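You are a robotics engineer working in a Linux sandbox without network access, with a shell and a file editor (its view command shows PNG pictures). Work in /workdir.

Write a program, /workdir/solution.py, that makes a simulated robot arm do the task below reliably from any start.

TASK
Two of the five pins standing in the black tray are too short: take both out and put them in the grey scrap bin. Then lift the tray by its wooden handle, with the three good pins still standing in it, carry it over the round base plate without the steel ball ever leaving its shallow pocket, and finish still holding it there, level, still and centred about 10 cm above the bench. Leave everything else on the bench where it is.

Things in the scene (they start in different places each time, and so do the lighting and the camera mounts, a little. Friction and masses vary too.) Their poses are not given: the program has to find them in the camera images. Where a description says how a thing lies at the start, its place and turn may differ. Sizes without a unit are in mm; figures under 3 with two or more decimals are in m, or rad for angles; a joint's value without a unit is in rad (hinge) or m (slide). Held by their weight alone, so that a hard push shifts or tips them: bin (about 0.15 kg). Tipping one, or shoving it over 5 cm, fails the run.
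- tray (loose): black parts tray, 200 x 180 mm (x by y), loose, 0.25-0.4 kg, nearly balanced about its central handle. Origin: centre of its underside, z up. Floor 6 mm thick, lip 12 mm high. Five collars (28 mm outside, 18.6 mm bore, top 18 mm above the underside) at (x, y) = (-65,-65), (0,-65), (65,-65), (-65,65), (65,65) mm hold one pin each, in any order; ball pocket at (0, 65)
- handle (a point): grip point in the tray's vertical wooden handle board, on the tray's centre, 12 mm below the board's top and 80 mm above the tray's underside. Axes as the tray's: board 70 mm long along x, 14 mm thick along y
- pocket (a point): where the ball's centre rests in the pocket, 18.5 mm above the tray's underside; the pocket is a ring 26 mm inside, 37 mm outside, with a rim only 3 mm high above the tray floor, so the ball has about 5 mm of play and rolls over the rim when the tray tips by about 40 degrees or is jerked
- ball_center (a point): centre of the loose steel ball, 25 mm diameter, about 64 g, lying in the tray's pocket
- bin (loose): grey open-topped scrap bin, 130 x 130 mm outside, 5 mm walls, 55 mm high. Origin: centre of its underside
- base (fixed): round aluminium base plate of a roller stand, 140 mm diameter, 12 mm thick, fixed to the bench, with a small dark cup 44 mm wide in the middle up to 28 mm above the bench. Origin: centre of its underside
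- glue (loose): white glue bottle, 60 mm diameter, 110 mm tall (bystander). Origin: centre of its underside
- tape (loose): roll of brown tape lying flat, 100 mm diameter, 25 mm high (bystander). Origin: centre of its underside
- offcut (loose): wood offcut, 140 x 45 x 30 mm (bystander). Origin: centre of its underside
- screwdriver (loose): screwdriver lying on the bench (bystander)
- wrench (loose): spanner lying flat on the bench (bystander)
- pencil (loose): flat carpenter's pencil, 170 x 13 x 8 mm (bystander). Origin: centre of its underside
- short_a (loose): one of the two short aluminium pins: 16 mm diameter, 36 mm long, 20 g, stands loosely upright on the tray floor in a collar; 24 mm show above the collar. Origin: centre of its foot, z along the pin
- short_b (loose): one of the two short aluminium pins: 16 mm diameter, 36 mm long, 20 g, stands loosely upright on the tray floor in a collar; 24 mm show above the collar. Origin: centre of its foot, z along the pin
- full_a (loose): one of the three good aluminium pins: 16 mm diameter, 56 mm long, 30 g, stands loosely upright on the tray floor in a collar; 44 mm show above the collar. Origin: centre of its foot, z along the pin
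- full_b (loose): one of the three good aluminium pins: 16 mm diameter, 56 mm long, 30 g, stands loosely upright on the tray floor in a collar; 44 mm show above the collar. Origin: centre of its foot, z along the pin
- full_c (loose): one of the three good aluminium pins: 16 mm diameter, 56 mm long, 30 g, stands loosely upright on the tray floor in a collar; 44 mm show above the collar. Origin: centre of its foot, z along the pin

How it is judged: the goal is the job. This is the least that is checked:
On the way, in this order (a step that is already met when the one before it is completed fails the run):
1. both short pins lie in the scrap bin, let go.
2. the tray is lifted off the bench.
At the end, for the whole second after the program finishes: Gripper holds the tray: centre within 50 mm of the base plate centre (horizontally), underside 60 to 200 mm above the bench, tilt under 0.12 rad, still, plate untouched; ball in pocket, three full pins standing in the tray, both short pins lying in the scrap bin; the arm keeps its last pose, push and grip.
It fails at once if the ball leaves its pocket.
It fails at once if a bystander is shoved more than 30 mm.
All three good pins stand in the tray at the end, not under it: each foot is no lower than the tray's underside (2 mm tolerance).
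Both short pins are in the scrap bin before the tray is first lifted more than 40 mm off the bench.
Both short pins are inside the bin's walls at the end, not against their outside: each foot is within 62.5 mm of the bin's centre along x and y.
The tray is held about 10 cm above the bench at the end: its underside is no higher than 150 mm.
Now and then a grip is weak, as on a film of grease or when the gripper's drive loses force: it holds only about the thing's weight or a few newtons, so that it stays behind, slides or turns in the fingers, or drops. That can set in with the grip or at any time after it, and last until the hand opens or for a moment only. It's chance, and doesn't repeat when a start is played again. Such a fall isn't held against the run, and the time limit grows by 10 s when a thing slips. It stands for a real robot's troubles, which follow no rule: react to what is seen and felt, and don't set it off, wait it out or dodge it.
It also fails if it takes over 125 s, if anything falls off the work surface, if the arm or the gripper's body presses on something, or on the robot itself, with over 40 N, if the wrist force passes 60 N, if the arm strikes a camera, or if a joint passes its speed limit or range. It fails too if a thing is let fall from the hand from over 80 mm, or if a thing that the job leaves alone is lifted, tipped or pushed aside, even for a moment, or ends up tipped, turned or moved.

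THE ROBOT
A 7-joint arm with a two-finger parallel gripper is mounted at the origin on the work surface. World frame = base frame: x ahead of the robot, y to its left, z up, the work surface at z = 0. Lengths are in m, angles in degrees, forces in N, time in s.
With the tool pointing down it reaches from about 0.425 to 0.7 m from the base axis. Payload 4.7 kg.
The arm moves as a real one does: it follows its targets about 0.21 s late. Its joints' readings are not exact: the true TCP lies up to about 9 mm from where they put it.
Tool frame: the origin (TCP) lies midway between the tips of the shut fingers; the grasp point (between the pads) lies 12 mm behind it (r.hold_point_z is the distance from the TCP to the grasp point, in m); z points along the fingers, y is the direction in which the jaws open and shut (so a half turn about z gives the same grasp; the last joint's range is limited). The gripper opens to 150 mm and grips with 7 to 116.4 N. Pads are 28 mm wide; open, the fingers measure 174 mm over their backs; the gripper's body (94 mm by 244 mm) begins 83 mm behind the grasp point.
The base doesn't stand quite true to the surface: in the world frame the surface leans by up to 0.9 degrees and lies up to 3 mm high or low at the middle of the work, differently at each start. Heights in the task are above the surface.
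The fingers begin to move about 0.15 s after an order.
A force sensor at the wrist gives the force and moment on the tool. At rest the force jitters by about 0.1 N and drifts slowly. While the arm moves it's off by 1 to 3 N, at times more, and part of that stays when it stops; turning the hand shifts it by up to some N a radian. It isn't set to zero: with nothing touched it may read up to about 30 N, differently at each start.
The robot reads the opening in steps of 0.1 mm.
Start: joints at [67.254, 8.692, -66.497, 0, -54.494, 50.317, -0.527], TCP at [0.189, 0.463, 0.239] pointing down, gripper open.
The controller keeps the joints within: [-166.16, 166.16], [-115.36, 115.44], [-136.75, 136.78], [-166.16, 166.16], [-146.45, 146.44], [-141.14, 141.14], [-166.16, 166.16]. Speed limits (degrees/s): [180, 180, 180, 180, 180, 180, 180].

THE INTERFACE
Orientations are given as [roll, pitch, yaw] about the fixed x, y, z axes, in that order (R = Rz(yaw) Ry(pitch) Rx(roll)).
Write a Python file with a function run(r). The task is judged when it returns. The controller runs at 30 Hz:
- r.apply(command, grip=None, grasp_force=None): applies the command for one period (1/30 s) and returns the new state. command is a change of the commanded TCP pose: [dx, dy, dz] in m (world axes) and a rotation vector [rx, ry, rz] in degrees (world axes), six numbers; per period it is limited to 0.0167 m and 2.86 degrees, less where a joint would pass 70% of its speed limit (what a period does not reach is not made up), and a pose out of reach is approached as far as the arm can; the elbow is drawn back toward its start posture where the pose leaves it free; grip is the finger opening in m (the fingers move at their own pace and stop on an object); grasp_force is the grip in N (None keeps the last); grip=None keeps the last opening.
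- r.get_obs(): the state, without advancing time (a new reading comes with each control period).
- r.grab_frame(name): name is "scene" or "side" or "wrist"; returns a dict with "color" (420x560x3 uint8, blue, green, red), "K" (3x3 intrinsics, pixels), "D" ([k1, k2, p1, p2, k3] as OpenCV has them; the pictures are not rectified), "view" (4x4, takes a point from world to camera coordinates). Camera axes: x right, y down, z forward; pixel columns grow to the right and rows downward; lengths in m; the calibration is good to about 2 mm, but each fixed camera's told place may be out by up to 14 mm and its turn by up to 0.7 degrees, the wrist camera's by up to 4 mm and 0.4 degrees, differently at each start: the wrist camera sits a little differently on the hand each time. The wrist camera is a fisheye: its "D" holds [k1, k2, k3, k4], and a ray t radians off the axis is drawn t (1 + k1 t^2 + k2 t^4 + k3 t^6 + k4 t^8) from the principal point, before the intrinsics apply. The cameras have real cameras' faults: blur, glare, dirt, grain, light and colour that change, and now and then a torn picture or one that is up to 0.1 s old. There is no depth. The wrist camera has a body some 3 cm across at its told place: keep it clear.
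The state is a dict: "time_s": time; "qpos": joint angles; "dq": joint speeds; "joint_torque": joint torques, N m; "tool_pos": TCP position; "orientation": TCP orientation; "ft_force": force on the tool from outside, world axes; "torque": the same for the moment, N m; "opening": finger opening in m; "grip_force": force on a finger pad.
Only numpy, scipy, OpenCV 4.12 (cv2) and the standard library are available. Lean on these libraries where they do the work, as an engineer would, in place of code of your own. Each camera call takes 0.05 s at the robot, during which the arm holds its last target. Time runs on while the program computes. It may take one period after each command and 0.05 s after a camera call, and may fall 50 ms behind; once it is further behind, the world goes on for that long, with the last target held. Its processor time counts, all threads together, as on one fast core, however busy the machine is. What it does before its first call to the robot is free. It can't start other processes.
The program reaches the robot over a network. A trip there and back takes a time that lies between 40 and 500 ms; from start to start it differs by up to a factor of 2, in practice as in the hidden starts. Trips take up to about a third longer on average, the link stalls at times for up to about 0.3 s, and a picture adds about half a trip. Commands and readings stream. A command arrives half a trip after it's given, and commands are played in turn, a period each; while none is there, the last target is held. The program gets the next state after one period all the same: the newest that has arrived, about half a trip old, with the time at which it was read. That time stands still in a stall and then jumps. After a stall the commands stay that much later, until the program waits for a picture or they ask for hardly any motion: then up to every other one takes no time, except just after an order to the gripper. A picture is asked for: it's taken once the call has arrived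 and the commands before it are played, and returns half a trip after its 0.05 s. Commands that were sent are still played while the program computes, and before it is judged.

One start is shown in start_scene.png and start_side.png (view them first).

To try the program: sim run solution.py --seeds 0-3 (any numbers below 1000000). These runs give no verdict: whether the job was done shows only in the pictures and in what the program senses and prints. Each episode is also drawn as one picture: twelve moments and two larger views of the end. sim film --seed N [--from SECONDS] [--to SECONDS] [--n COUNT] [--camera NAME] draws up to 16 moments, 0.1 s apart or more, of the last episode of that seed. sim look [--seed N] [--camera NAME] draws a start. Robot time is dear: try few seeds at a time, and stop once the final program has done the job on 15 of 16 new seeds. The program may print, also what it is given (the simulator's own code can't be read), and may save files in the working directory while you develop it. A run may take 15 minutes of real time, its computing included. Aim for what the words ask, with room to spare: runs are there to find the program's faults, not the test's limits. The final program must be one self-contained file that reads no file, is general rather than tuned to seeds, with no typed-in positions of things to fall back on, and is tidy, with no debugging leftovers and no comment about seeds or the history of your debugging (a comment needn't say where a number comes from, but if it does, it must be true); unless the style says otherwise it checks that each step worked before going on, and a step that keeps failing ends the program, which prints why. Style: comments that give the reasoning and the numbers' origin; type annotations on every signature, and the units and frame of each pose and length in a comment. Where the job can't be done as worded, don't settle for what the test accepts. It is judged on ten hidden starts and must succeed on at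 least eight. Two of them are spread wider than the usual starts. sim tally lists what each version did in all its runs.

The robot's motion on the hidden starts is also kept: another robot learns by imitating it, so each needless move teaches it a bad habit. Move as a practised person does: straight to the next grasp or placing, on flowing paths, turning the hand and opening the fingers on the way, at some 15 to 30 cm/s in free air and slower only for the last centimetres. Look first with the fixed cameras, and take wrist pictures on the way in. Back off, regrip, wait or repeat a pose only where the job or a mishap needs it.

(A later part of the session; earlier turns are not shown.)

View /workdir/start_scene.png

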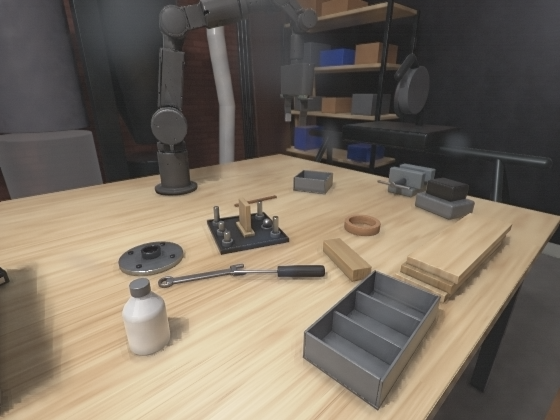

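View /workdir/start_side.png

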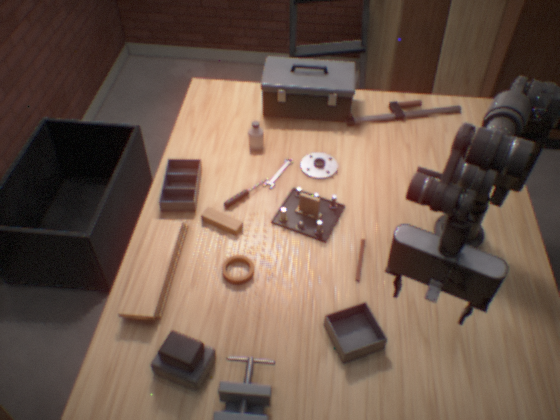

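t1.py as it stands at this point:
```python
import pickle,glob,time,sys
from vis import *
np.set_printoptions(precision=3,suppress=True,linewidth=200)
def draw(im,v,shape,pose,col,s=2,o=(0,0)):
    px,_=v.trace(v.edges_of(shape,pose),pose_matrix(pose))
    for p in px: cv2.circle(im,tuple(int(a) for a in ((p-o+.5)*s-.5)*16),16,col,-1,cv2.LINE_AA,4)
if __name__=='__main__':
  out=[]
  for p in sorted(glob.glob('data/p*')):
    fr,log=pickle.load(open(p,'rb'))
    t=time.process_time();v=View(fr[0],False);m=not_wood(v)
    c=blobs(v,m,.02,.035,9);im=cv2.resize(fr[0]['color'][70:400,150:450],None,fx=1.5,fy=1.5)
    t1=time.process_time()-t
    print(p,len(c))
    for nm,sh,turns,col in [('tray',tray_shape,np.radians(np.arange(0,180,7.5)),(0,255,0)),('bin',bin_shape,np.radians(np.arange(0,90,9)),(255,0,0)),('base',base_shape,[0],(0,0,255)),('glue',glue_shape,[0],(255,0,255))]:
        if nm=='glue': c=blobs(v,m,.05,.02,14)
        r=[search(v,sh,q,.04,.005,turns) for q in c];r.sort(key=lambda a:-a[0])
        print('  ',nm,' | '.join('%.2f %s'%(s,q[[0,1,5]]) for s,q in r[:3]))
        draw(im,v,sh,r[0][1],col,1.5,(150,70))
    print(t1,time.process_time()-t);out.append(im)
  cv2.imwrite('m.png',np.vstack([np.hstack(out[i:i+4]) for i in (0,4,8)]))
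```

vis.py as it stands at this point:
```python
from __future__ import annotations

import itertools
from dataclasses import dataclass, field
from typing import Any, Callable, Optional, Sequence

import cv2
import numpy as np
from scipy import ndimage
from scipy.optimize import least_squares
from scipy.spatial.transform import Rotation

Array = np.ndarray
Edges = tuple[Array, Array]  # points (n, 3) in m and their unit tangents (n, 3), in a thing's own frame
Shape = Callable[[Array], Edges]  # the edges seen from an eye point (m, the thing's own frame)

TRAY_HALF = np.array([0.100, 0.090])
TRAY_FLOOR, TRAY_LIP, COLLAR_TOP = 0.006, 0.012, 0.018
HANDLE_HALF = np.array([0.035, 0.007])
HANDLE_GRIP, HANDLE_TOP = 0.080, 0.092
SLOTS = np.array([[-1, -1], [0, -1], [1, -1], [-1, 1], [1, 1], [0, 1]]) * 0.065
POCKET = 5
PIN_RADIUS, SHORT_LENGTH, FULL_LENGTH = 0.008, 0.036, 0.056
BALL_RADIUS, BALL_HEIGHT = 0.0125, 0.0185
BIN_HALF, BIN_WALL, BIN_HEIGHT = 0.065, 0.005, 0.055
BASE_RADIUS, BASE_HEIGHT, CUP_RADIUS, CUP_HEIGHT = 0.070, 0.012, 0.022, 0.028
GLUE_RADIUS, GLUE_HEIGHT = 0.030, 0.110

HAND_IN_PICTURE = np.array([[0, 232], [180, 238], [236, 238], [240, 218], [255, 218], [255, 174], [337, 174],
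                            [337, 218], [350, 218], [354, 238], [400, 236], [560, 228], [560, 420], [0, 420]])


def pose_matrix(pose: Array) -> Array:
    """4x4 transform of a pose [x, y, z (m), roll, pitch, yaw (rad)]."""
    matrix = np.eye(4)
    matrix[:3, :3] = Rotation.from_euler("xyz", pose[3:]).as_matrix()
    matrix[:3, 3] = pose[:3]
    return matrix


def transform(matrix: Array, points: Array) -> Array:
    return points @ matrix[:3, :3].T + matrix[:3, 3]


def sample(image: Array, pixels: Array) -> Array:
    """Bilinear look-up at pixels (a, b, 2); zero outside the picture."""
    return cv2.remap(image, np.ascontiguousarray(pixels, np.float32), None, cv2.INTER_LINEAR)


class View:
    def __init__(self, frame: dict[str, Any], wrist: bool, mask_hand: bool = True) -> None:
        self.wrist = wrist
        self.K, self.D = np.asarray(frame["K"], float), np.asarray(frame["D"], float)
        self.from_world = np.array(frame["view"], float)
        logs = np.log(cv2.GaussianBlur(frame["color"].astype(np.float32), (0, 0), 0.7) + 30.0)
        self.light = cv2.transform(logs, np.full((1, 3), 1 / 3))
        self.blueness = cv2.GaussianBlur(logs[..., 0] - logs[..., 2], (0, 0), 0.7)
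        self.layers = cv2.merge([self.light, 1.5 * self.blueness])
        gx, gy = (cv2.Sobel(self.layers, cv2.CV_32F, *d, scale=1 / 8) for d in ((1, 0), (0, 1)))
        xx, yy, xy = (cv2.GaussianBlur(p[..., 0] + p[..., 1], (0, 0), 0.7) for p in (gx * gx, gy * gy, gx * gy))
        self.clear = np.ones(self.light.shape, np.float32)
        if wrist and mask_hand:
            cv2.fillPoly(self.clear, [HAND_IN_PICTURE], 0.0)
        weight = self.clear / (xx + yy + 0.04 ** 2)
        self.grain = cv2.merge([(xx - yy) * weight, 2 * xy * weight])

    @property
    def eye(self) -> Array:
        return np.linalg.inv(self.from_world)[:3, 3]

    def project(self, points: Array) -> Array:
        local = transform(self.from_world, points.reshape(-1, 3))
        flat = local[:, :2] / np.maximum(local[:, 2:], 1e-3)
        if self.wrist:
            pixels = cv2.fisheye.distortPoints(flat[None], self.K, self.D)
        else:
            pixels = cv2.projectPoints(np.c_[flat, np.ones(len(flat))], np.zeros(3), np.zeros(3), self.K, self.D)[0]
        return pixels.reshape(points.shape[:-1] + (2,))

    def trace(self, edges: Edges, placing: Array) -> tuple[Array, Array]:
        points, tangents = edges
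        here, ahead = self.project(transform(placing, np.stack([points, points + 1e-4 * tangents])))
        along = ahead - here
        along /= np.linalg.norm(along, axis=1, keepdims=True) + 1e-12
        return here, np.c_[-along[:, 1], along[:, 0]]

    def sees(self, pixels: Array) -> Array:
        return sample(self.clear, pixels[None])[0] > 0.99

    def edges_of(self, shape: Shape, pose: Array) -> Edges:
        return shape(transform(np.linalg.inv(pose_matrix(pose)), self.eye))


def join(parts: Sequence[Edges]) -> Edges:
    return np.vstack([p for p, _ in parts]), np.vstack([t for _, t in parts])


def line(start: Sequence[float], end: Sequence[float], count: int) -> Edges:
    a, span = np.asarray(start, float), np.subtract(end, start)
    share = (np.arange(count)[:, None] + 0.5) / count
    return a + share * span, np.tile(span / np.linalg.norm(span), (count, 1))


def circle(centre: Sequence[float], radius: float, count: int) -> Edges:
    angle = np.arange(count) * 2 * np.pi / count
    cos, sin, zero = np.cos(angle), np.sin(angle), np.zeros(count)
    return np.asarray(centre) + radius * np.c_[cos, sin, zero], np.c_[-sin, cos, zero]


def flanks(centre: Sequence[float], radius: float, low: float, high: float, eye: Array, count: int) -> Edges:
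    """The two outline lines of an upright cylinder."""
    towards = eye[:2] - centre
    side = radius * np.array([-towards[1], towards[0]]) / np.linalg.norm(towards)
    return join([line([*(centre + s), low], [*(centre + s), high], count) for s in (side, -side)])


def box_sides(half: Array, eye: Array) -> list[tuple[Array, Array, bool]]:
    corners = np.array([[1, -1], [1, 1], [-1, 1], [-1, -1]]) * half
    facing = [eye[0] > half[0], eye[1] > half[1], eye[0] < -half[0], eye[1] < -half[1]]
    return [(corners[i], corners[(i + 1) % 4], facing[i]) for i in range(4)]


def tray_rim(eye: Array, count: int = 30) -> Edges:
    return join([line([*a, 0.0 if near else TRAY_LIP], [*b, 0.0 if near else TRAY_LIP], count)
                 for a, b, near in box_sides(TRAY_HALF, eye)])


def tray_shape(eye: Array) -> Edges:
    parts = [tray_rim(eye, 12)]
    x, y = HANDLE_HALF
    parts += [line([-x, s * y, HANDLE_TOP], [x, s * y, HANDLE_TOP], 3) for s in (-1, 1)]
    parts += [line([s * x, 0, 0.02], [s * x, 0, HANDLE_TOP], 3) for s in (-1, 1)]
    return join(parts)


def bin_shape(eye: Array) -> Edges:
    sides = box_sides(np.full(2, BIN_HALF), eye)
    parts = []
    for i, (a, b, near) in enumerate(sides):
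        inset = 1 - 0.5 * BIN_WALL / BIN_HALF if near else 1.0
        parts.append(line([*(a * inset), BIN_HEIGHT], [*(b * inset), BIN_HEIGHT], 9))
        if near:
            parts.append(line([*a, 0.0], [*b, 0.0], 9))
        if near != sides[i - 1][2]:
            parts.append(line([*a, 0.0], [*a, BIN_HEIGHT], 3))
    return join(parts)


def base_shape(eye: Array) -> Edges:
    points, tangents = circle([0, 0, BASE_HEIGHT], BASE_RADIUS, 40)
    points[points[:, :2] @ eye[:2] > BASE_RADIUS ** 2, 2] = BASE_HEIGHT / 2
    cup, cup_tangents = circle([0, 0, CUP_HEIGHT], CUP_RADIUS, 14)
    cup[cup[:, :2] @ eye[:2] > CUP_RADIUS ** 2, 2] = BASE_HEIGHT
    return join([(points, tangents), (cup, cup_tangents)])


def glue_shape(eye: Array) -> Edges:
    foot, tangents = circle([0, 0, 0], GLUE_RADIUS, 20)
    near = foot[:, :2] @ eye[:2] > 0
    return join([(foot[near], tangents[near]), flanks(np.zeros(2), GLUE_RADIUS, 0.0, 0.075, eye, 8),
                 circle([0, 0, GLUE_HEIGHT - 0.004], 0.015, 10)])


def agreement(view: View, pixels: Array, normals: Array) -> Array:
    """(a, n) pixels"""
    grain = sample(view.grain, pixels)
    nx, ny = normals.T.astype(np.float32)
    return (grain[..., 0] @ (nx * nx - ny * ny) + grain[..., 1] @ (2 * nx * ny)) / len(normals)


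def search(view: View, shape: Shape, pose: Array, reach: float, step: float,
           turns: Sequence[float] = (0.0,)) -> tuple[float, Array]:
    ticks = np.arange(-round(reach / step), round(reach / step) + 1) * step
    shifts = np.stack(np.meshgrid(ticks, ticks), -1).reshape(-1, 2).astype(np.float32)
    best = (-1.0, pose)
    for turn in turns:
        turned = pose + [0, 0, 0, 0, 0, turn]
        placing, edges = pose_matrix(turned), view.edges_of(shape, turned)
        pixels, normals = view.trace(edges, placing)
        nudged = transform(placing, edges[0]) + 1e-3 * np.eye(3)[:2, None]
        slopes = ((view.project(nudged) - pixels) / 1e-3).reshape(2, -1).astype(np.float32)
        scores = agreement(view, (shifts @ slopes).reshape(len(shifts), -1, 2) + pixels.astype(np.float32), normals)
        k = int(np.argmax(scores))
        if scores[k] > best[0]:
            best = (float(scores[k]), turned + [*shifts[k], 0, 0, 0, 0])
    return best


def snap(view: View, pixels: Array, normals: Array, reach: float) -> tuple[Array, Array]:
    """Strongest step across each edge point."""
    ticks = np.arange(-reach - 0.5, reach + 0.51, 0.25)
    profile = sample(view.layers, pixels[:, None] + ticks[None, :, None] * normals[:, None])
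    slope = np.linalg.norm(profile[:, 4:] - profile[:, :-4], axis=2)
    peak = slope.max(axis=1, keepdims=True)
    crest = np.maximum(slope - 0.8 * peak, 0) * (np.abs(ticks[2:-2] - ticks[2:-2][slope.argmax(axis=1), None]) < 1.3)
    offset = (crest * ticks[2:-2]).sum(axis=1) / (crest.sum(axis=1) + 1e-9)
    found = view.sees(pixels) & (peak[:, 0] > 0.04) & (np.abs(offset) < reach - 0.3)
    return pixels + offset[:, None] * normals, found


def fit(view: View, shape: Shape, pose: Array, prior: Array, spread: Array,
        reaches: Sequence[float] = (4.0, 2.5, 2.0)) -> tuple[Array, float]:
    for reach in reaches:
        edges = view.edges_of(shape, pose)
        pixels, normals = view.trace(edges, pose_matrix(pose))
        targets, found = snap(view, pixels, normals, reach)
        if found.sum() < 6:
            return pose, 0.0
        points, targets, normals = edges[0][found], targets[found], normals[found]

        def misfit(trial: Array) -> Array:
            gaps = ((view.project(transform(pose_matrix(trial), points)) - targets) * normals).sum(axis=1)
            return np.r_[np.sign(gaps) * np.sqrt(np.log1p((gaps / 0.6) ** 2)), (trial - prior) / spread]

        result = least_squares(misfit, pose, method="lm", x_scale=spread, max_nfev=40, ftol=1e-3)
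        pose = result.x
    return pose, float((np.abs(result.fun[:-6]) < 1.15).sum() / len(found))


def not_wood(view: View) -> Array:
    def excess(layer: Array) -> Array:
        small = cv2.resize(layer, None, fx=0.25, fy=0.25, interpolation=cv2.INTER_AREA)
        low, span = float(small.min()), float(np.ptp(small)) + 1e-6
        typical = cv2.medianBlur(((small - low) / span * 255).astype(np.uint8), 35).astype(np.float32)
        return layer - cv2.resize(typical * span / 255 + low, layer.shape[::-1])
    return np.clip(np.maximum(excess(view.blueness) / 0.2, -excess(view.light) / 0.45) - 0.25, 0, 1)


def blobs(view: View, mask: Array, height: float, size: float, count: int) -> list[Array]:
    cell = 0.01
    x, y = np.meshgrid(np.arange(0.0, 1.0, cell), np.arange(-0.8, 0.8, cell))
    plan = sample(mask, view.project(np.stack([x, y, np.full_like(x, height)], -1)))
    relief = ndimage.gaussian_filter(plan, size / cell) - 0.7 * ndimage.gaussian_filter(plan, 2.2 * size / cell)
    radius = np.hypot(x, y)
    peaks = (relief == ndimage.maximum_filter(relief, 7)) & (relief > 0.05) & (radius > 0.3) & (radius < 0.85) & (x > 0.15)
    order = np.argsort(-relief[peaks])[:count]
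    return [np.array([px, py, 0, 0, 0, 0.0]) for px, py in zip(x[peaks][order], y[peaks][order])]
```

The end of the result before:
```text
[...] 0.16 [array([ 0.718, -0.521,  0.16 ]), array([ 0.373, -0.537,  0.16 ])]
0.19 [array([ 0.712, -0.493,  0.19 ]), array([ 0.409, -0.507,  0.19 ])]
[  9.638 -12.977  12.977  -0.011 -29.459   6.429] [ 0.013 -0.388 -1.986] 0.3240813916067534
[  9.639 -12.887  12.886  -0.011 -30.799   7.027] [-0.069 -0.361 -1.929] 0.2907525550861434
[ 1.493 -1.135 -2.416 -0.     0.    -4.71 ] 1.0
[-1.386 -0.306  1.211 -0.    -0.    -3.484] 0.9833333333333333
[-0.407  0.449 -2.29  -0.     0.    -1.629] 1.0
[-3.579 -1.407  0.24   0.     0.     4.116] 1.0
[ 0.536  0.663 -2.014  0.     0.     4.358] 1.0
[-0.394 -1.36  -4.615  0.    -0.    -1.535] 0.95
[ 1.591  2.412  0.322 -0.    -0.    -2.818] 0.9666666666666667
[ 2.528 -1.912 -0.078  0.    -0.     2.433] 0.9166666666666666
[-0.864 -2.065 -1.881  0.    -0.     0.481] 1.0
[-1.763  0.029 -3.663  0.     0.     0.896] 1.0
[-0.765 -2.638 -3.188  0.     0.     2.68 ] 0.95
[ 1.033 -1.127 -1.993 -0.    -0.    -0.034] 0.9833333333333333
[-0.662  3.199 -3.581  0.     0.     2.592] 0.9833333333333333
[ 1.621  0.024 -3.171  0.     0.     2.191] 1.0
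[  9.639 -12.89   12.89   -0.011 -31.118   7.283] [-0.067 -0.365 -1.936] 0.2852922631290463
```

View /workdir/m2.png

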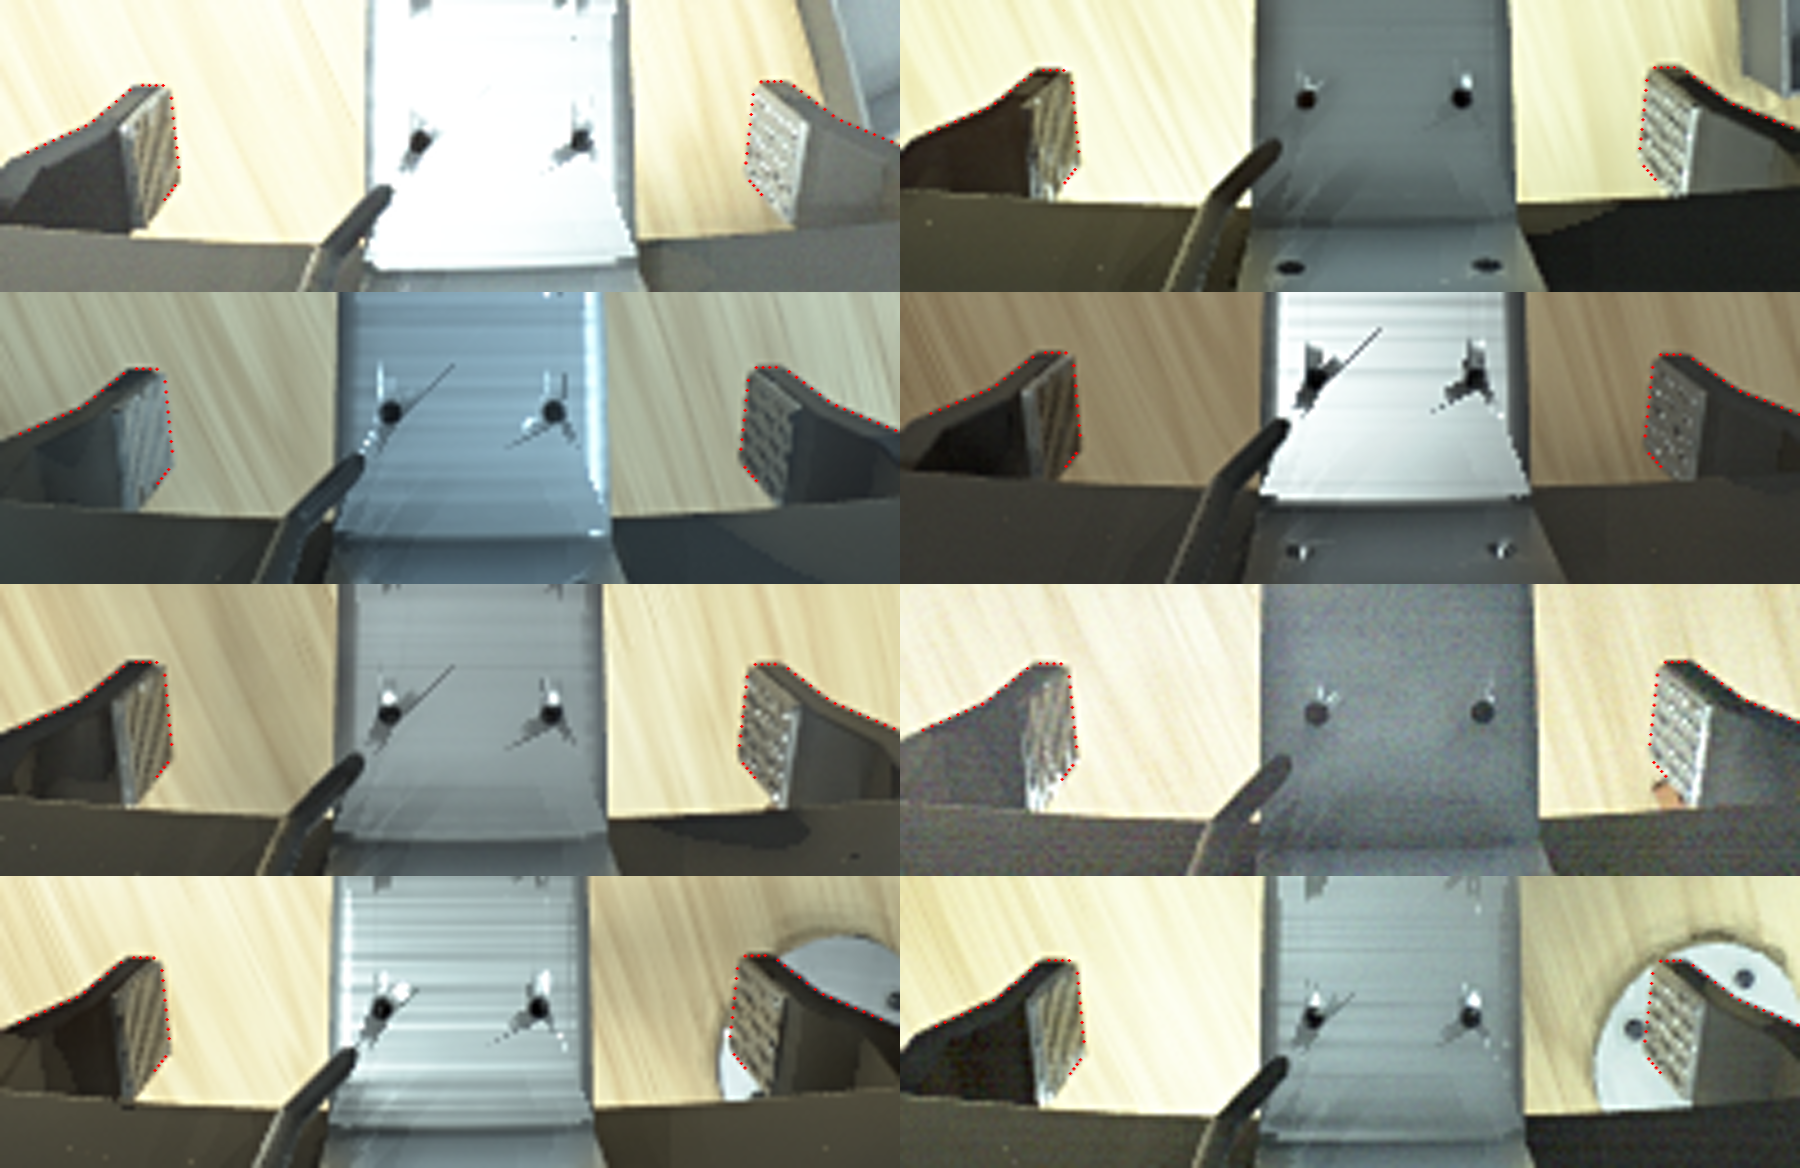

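```bash
cd /workdir; python - <<'E'
s=open('vis.py').read()
s=s.replace('''        logs = np.log(cv2.GaussianBlur(frame["color"].astype(np.float32), (0, 0), 0.7) + 30.0)
''','''        self.colour = cv2.GaussianBlur(frame["color"].astype(np.float32), (0, 0), 0.7)
        logs = np.log(self.colour + 30.0)
''').replace('''        self.layers = cv2.merge(''','''        layers = cv2.merge(''').replace("Sobel(self.layers","Sobel(layers").replace("sample(view.layers","sample(view.colour").replace("peak[:, 0] > 0.04","peak[:, 0] > 8.0")
open('vis.py','w').write(s)
E
python t2.py | tail -16
cat >> vis.py <<'E'


def finger_shape(opening: float) -> Edges:
    parts = []
    for s in (-1, 1):
        pad, back, x = s * opening / 2, s * (opening / 2 + 0.0105), 0.0133
        parts += [line([-x, pad + s * 0.001, 0], [-x, back - s * 0.001, 0], 4),
                  line([-x + 0.002, pad, 0], [x - 0.002, pad, 0], 8),
                  line([x, pad, -0.003], [x, pad, -0.015], 4),
                  line([-x, back, -0.002], [-x, back, -0.031], 6),
                  line([-x, back, -0.031], [-x, back + s * 0.007, -0.051], 8)]
    return join(parts)
E
cat > t3.py <<'E'
from t1 import *
def tool(o):
    return pose_matrix(np.r_[o['tool_pos'],np.radians(o['orientation'])])
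def calib(f):
    f=dict(f);M=f['view']@tool(f['obs']);f['view']=M;v=View(f,True,False)
    sh=lambda e:finger_shape(f['obs']['opening'])
    q=search(v,sh,np.zeros(6),.007,.0007)[1]
    q,_=fit(v,sh,q,np.zeros(6),np.array([.003]*3+[1e-5,1e-5,.004]),(3,2))
    return M@pose_matrix(q)@np.linalg.inv(M)
def disc(view,pose,centre,rad):
    T=pose_matrix(pose);e=circle(centre,rad,16);px,n=view.trace(e,T)
    if not view.sees(px).all(): return np.nan,np.nan
    sh=np.stack(np.meshgrid(*[np.arange(-1,1.1,.5)]*2),-1).reshape(-1,1,2)
    a=agreement(view,px+sh,n)
    d=sample(view.colour,px+sh+n*1.0)-sample(view.colour,px+sh-n*1.0)
    b=np.sqrt(np.linalg.norm(d,axis=2)/255).mean(1)
    return a.max(),b.max()
out=[]
for p in sorted(glob.glob('data/p*')):
    fr,log=pickle.load(open(p,'rb'))
    v=View(fr[0],False);m=not_wood(v)
    s,g=max((search(v,tray_shape,q,.05,.005,np.radians(np.arange(0,180,6))) for q in blobs(v,m,.02,.06,5)),key=lambda a:a[0])
    C=calib(fr[2]);print(p,round(s,2),g)
    for f in fr[3:5]:
        t=time.process_time()
        f=dict(f);f['view']=C@f['view'];w=View(f,True)
        s,q=search(w,tray_shape,g,.045,.003,np.radians(np.arange(-8,8.1,2)))
        q,ok=fit(w,tray_rim,q,q,np.array([.02,.02,.008,.01,.01,.1]))
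        print('  ',round(s,2),round(ok,2),q[:3]*1000,np.degrees(q[3:]),round(time.process_time()-t,3))
        S=np.array([[disc(w,q,[*xy,z],r) for xy in SLOTS] for z,r in ((.042,.008),(.062,.008),(.0185,.0125))])
        for k in range(3): print('       ',np.round(S[k,:,0],2),np.round(S[k,:,1],2))
        c=w.project(q[None,:3]+[0,0,.03])[0].astype(int);o=np.clip(c-80,0,None)
        im=cv2.resize(f['color'][o[1]:o[1]+160,o[0]:o[0]+160],None,fx=3,fy=3,interpolation=cv2.INTER_CUBIC)
        draw(im,w,tray_rim,q,(0,255,0),3,o)
        for i,xy in enumerate(SLOTS):
            k=np.argmax(S[:,i,0]);z,r=((.042,.008),(.062,.008),(.0185,.0125))[k]
            draw(im,w,lambda e:circle([*xy,z],r,10),q,[(0,0,255),(255,0,0),(0,255,255)][k],3,o)
        out.append(im)
cv2.imwrite('m.png',np.vstack([np.hstack(out[i:i+4]) for i in range(0,16,4)]))
cv2.imwrite('m2.png',np.vstack([np.hstack(out[i:i+4]) for i in range(16,28,4)]))
E
python t3.py
```

View /workdir/m.png

```text
[  9.886 -12.996  12.996  -0.01  -30.956   6.98 ] [-0.079 -0.332 -1.691] 0.32077658651142327
[ 1.573 -1.191 -2.267 -0.     0.    -4.415] 0.9833333333333333
[-1.544 -0.33   1.64  -0.    -0.    -3.071] 1.0
[-0.405  0.623 -2.306 -0.     0.    -2.576] 1.0
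[-3.504 -1.407  0.646  0.     0.     4.042] 0.9666666666666667
[ 0.524  0.706 -1.554  0.     0.     4.669] 1.0
[-0.429 -1.448 -4.407  0.     0.    -1.727] 0.95
[ 1.56   2.382  0.839 -0.    -0.    -2.559] 0.9666666666666667
[ 2.445 -1.953  0.18   0.     0.     3.075] 0.95
[-0.816 -2.13  -1.594  0.    -0.     0.533] 0.9666666666666667
[-1.766  0.157 -3.484  0.     0.     1.022] 1.0
[-0.652 -2.653 -2.629  0.    -0.     3.012] 0.95
[ 0.953 -0.887 -2.173 -0.    -0.    -0.701] 0.95
[-0.8    3.368 -3.66   0.     0.     1.888] 0.9666666666666667
[ 1.631 -0.002 -2.748  0.     0.     3.086] 1.0
[  9.892 -12.989  12.989  -0.01  -31.246   7.255] [-0.085 -0.334 -1.684] 0.32064925018703627
data/p000.pkl 0.8 [0.53  0.1   0.    0.    0.    2.932]
   0.54 0.58 [529.358  83.895  -7.14 ] [ -0.197  -0.369 166.316] 0.02
        [ 0.65   nan   nan -0.02  0.76  0.76] [0.59  nan  nan 0.33 0.81 0.82]
        [ 0.8    nan   nan  0.69 -0.05 -0.14] [0.79  nan  nan 0.69 0.43 0.4 ]
        [0.58  nan  nan 0.55  nan 0.61] [0.52  nan  nan 0.43  nan 0.54]
   0.27 0.3 [532.254  85.987  -8.467] [  0.079  -0.079 167.022] 0.021
        [0.11  nan  nan  nan  nan  nan] [0.46  nan  nan  nan  nan  nan]
        [nan nan nan nan nan nan] [nan nan nan nan nan nan]
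        [0.55  nan  nan  nan  nan  nan] [0.51  nan  nan  nan  nan  nan]
data/p001.pkl 0.72 [ 0.575 -0.09   0.     0.     0.     0.733]
   0.81 0.84 [572.276 -95.893   2.327] [ 2.112  2.022 39.923] 0.02
        [0.03 0.09 0.22 0.19 0.46 0.04] [0.47 0.42 0.45 0.39 0.53 0.32]
        [ 0.34  0.23  0.18  0.48 -0.02  0.1 ] [0.47 0.42 0.26 0.57 0.24 0.15]
        [ 0.15 -0.    0.55  0.32  0.34  0.52] [0.48 0.4  0.54 0.45 0.44 0.48]
   0.68 0.74 [ 569.392 -101.041   -6.958] [ 0.339  0.473 40.242] 0.017
        [-0.01  0.05  0.86   nan   nan   nan] [0.35 0.39 0.92  nan  nan  nan]
        [0.75 0.75 0.09  nan  nan  nan] [0.75 0.81 0.51  nan  nan  nan]
        [0.71 0.67 0.73  nan  nan  nan] [0.48 0.53 0.59  nan  nan  nan]
data/p1799214312403706135.pkl 0.75 [0.6  0.   0.   0.   0.   1.99]
   0.73 0.93 [582.608 -10.678  -8.426] [  0.308  -0.906 115.453] 0.016
        [0.22 0.12 0.86 0.26 0.85 0.01] [0.36 0.33 0.79 0.33 0.7  0.25]
        [ 0.58  0.86  0.19  0.63 -0.04  0.17] [0.45 0.74 0.32 0.48 0.24 0.18]
        [0.47 0.46 0.6  0.47 0.59 0.69] [0.34 0.35 0.47 0.3  0.43 0.32]
   0.77 0.82 [580.678  -8.911  -9.149] [ -0.172  -0.753 115.119] 0.017
        [0.08 0.07 0.75 0.21 0.79 0.52] [0.41 0.43 0.74 0.31 0.65 0.36]
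        [ 0.62  0.65  0.08  0.62 -0.03 -0.01] [0.76 0.76 0.42 0.44 0.32 0.24]
        [0.4  0.34 0.55 0.47 0.38 0.66] [0.35 0.3  0.45 0.35 0.33 0.31]
data/p1799214313048508266.pkl 0.79 [0.54  0.09  0.    0.    0.    0.628]
   0.69 0.72 [528.651  79.039  -9.163] [ 0.544 -0.081 34.722] 0.017
        [0.84 0.8  0.17  nan 0.87  nan] [0.64 0.62 0.31  nan 0.74  nan]
        [-0.06 -0.09  0.69   nan  0.87   nan] [0.29 0.31 0.57  nan 0.74  nan]
        [0.34 0.56 0.67  nan 0.84  nan] [0.28 0.37 0.44  nan 0.57  nan]
   0.8 0.74 [532.128  72.551  -1.074] [ 1.336  1.155 35.121] 0.017
        [0.16 0.05 0.12 0.19 0.18 0.31] [0.41 0.33 0.31 0.55 0.35 0.43]
        [ 0.83 -0.01 -0.1   0.59  0.53  0.09] [0.77 0.26 0.31 0.75 0.65 0.29]
        [0.22 0.24 0.28 0.39 0.3  0.19] [0.39 0.32 0.28 0.45 0.37 0.44]
data/p1799214313288062592.pkl 0.76 [ 0.48 -0.05  0.    0.    0.    0.  ]
   0.83 0.62 [484.169 -26.293  -3.809] [-1.43  -0.403 -2.041] 0.018
        [0.35 0.16 0.52 0.51 0.41 0.69] [0.64 0.38 0.66 0.46 0.38 0.54]
        [0.33 0.5  0.03 0.1  0.26 0.51] [0.34 0.61 0.26 0.38 0.41 0.48]
        [0.38 0.04 0.48 0.31 0.49 0.33] [0.53 0.34 0.49 0.33 0.4  0.38]
   0.62 0.69 [483.016 -30.145  -4.824] [-0.949  0.943 -1.348] 0.017
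        [ nan  nan 0.84 0.12 0.24 0.04] [ nan  nan 0.77 0.39 0.35 0.41]
        [  nan   nan  0.65  0.64  0.69 -0.04] [ nan  nan 0.6  0.59 0.63 0.33]
        [ nan  nan 0.87 0.58 0.67 0.69] [ nan  nan 0.54 0.45 0.46 0.46]
data/p1799214314495292610.pkl 0.74 [ 0.555 -0.08   0.     0.     0.     0.209]
   0.78 0.84 [541.539 -89.61   -5.533] [ 0.654  0.816 12.299] 0.018
        [ 0.44  0.35  0.51  0.15  0.28 -0.06] [0.5  0.51 0.52 0.33 0.38 0.26]
        [0.12 0.52 0.11 0.82 0.84 0.13] [0.22 0.45 0.2  0.73 0.76 0.17]
        [0.43 0.25 0.57 0.32 0.43 0.59] [0.45 0.48 0.47 0.32 0.35 0.41]
   0.53 0.64 [542.043 -86.241  -6.305] [ 0.128  0.258 11.877] 0.019
        [ nan  nan 0.86 0.39 0.17 0.69] [ nan  nan 0.81 0.35 0.39 0.52]
        [  nan   nan  0.59  0.78  0.83 -0.08] [ nan  nan 0.5  0.58 0.77 0.36]
        [ nan  nan 0.77 0.09 0.64 0.71] [ nan  nan 0.58 0.25 0.5  0.45]
data/p1799214324545464001.pkl 0.76 [ 0.54  -0.06   0.     0.     0.     2.409]
   0.76 0.88 [528.534 -86.201  -9.425] [  0.808  -0.687 140.572] 0.017
        [ 0.23 -0.01  0.88  0.09  0.55  0.14] [0.42 0.28 0.93 0.48 0.68 0.49]
        [0.61 0.08 0.   0.51 0.11 0.54] [0.45 0.15 0.25 0.46 0.25 0.53]
        [0.42 0.61 0.53 0.27 0.56 0.42] [0.35 0.38 0.53 0.48 0.5  0.46]
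   0.61 0.62 [530.349 -86.216   2.524] [  0.109  -0.325 140.284] 0.017
        [0.18 0.57 0.83  nan  nan  nan] [0.4  0.53 0.88  nan  nan  nan]
        [ 0.41 -0.05  0.33   nan   nan   nan] [0.48 0.44 0.5   nan  nan  nan]
        [0.48 0.66 0.59  nan  nan  nan] [0.4  0.46 0.5   nan  nan  nan]
data/p1799214325270168018.pkl 0.73 [ 0.61 -0.07  0.    0.    0.    0.  ]
   0.85 0.81 [576.491 -76.766  -8.66 ] [-0.222  0.185  1.981] 0.018
        [0.47 0.07 0.17 0.86 0.35 0.22] [0.59 0.5  0.52 0.84 0.41 0.37]
        [ 0.07  0.12  0.52 -0.06  0.83  0.87] [0.2  0.19 0.46 0.24 0.83 0.85]
        [0.51 0.31 0.28 0.34 0.43 0.54] [0.48 0.58 0.44 0.41 0.38 0.4 ]
   0.57 0.72 [576.873 -73.546 -12.572] [-0.255  0.285  1.919] 0.018
        [ nan 0.66 0.25 0.84 0.02 0.26] [ nan 0.51 0.34 0.87 0.27 0.34]
        [ nan 0.2  0.87 0.34 0.73 0.68] [ nan 0.36 0.78 0.54 0.62 0.64]
        [ nan 0.71 0.5  0.81 0.61 0.64] [ nan 0.39 0.39 0.62 0.42 0.49]
data/p1799214325612418097.pkl 0.74 [0.595 0.035 0.    0.    0.    2.199]
   0.74 0.98 [588.16   -7.411  -8.321] [  0.387  -0.028 122.226] 0.017
        [0.67 0.81 0.25 0.08 0.04 0.08] [0.56 0.64 0.31 0.31 0.25 0.28]
        [0.16 0.06 0.84 0.52 0.79 0.11] [0.28 0.23 0.65 0.41 0.62 0.25]
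        [0.57 0.52 0.55 0.38 0.45 0.62] [0.37 0.4  0.41 0.28 0.32 0.34]
   0.77 0.94 [589.106  -2.653  -9.395] [  0.974  -0.521 122.231] 0.017
        [ 0.63  0.58  0.27  0.79 -0.04  0.7 ] [0.57 0.56 0.42 0.57 0.33 0.44]
        [0.16 0.1  0.57 0.87 0.85 0.42] [0.26 0.26 0.52 0.66 0.9  0.38]
        [0.54 0.61 0.48 0.7  0.49 0.56] [0.39 0.4  0.35 0.43 0.42 0.33]
data/p1799214327572512471.pkl 0.68 [ 0.575 -0.06   0.     0.     0.     0.838]
   0.83 0.78 [557.072 -50.568   1.497] [ 0.239 -0.338 48.574] 0.018
        [0.24 0.32 0.49 0.72 0.42 0.34] [0.47 0.47 0.69 0.86 0.33 0.41]
        [ 0.72  0.11  0.02 -0.13  0.73  0.78] [0.84 0.31 0.29 0.45 0.66 0.83]
        [ 0.14 -0.06  0.33  0.27  0.41  0.37] [0.38 0.33 0.41 0.41 0.27 0.27]
   0.6 0.72 [559.778 -57.1    -7.807] [ 0.019  0.407 48.196] 0.017
        [0.8  0.65 0.85 0.88 0.08 0.46] [0.7  0.52 0.71 0.62 0.28 0.39]
        [ 0.88 -0.01  0.14  0.5   0.85  0.88] [0.82 0.31 0.37 0.37 0.85 0.79]
        [0.67 0.75 0.61 0.8  0.63 0.53] [0.47 0.38 0.43 0.46 0.36 0.39]
data/p1799214335356435907.pkl 0.78 [0.6   0.015 0.    0.    0.    2.618]
   0.76 0.9 [602.871  14.18   -9.319] [  0.669  -0.965 151.671] 0.017
        [ 0.24  0.17  0.73  0.73 -0.09  0.8 ] [0.4  0.37 0.67 0.86 0.33 0.86]
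        [ 0.61  0.08  0.88  0.12  0.76 -0.09] [0.6  0.2  0.86 0.44 0.74 0.41]
        [0.48 0.73 0.52 0.63 0.66 0.58] [0.41 0.44 0.48 0.5  0.45 0.53]
   0.82 0.73 [598.892  13.36   -5.513] [ -1.698  -0.486 152.316] 0.018
        [0.23 0.51 0.21 0.49 0.35 0.24] [0.43 0.51 0.47 0.44 0.44 0.38]
        [ 0.6   0.14  0.35  0.65 -0.19  0.85] [0.58 0.34 0.52 0.53 0.26 0.85]
        [0.47 0.4  0.2  0.34 0.25 0.12] [0.39 0.55 0.38 0.38 0.41 0.35]
data/p1799214336510618698.pkl 0.75 [ 0.5   -0.12   0.     0.     0.     2.827]
   0.7 0.86 [ 473.894 -123.783   -8.035] [  0.464   0.185 160.388] 0.018
        [0.79 0.19 0.8  0.01 0.09 0.18] [0.74 0.29 0.56 0.49 0.47 0.23]
        [0.12 0.83 0.08 0.43 0.41 0.02] [0.3  0.65 0.21 0.46 0.47 0.13]
        [0.51 0.55 0.55 0.07 0.43 0.15] [0.43 0.33 0.38 0.36 0.33 0.27]
   0.44 0.53 [ 475.494 -118.805   -8.437] [  0.041  -0.131 160.285] 0.017
        [0.83 0.81 0.75  nan  nan  nan] [0.74 0.58 0.61  nan  nan  nan]
        [0.83 0.86 0.02  nan  nan  nan] [0.71 0.68 0.27  nan  nan  nan]
        [0.8 nan 0.8 nan nan nan] [0.53  nan 0.53  nan  nan  nan]
data/p1799214338016630968.pkl 0.73 [0.505 0.03  0.    0.    0.    1.361]
   0.65 0.59 [498.141  25.24   -6.949] [ 0.756  0.314 77.162] 0.02
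        [0.8  0.62 0.39 0.13  nan 0.13] [0.9  0.5  0.49 0.34  nan 0.35]
        [0.03 0.05 0.58 0.29  nan 0.53] [0.47 0.36 0.66 0.43  nan 0.49]
        [0.35 0.5  0.4  0.33  nan 0.49] [0.47 0.47 0.43 0.36  nan 0.42]
   0.71 0.92 [501.222  23.211 -11.319] [ 0.7    0.062 77.412] 0.017
        [ 0.89  0.17  0.19  0.12  0.76 -0.09] [0.92 0.38 0.39 0.34 0.77 0.35]
        [0.66 0.13 0.59 0.77 0.2  0.69] [0.56 0.22 0.67 0.76 0.53 0.67]
        [0.82 0.74 0.56 0.6  0.66 0.6 ] [0.64 0.41 0.43 0.49 0.53 0.48]
data/p1799214340760834934.pkl 0.72 [0.59  0.005 0.    0.    0.    0.209]
   0.79 0.62 [568.388  11.902  -6.499] [ 0.176 -0.253 15.51 ] 0.018
        [ 0.63  0.22  0.64  0.51 -0.01  0.51] [0.75 0.5  0.71 0.53 0.29 0.52]
        [0.02 0.14 0.1  0.91 0.91 0.89] [0.22 0.31 0.29 0.87 0.87 0.89]
        [0.29 0.44 0.57  nan 0.6  0.37] [0.45 0.51 0.51  nan 0.49 0.36]
   0.74 0.93 [568.613  15.969  -7.948] [-0.328  0.509 14.658] 0.016
        [0.83 0.35 0.87 0.14 0.16 0.14] [0.61 0.33 0.84 0.3  0.37 0.35]
        [ 0.69 -0.11  0.03  0.59  0.61  0.59] [0.45 0.2  0.41 0.34 0.5  0.46]
        [0.68 0.61 0.44 0.36 0.67 0.61] [0.44 0.28 0.42 0.27 0.35 0.33]
```

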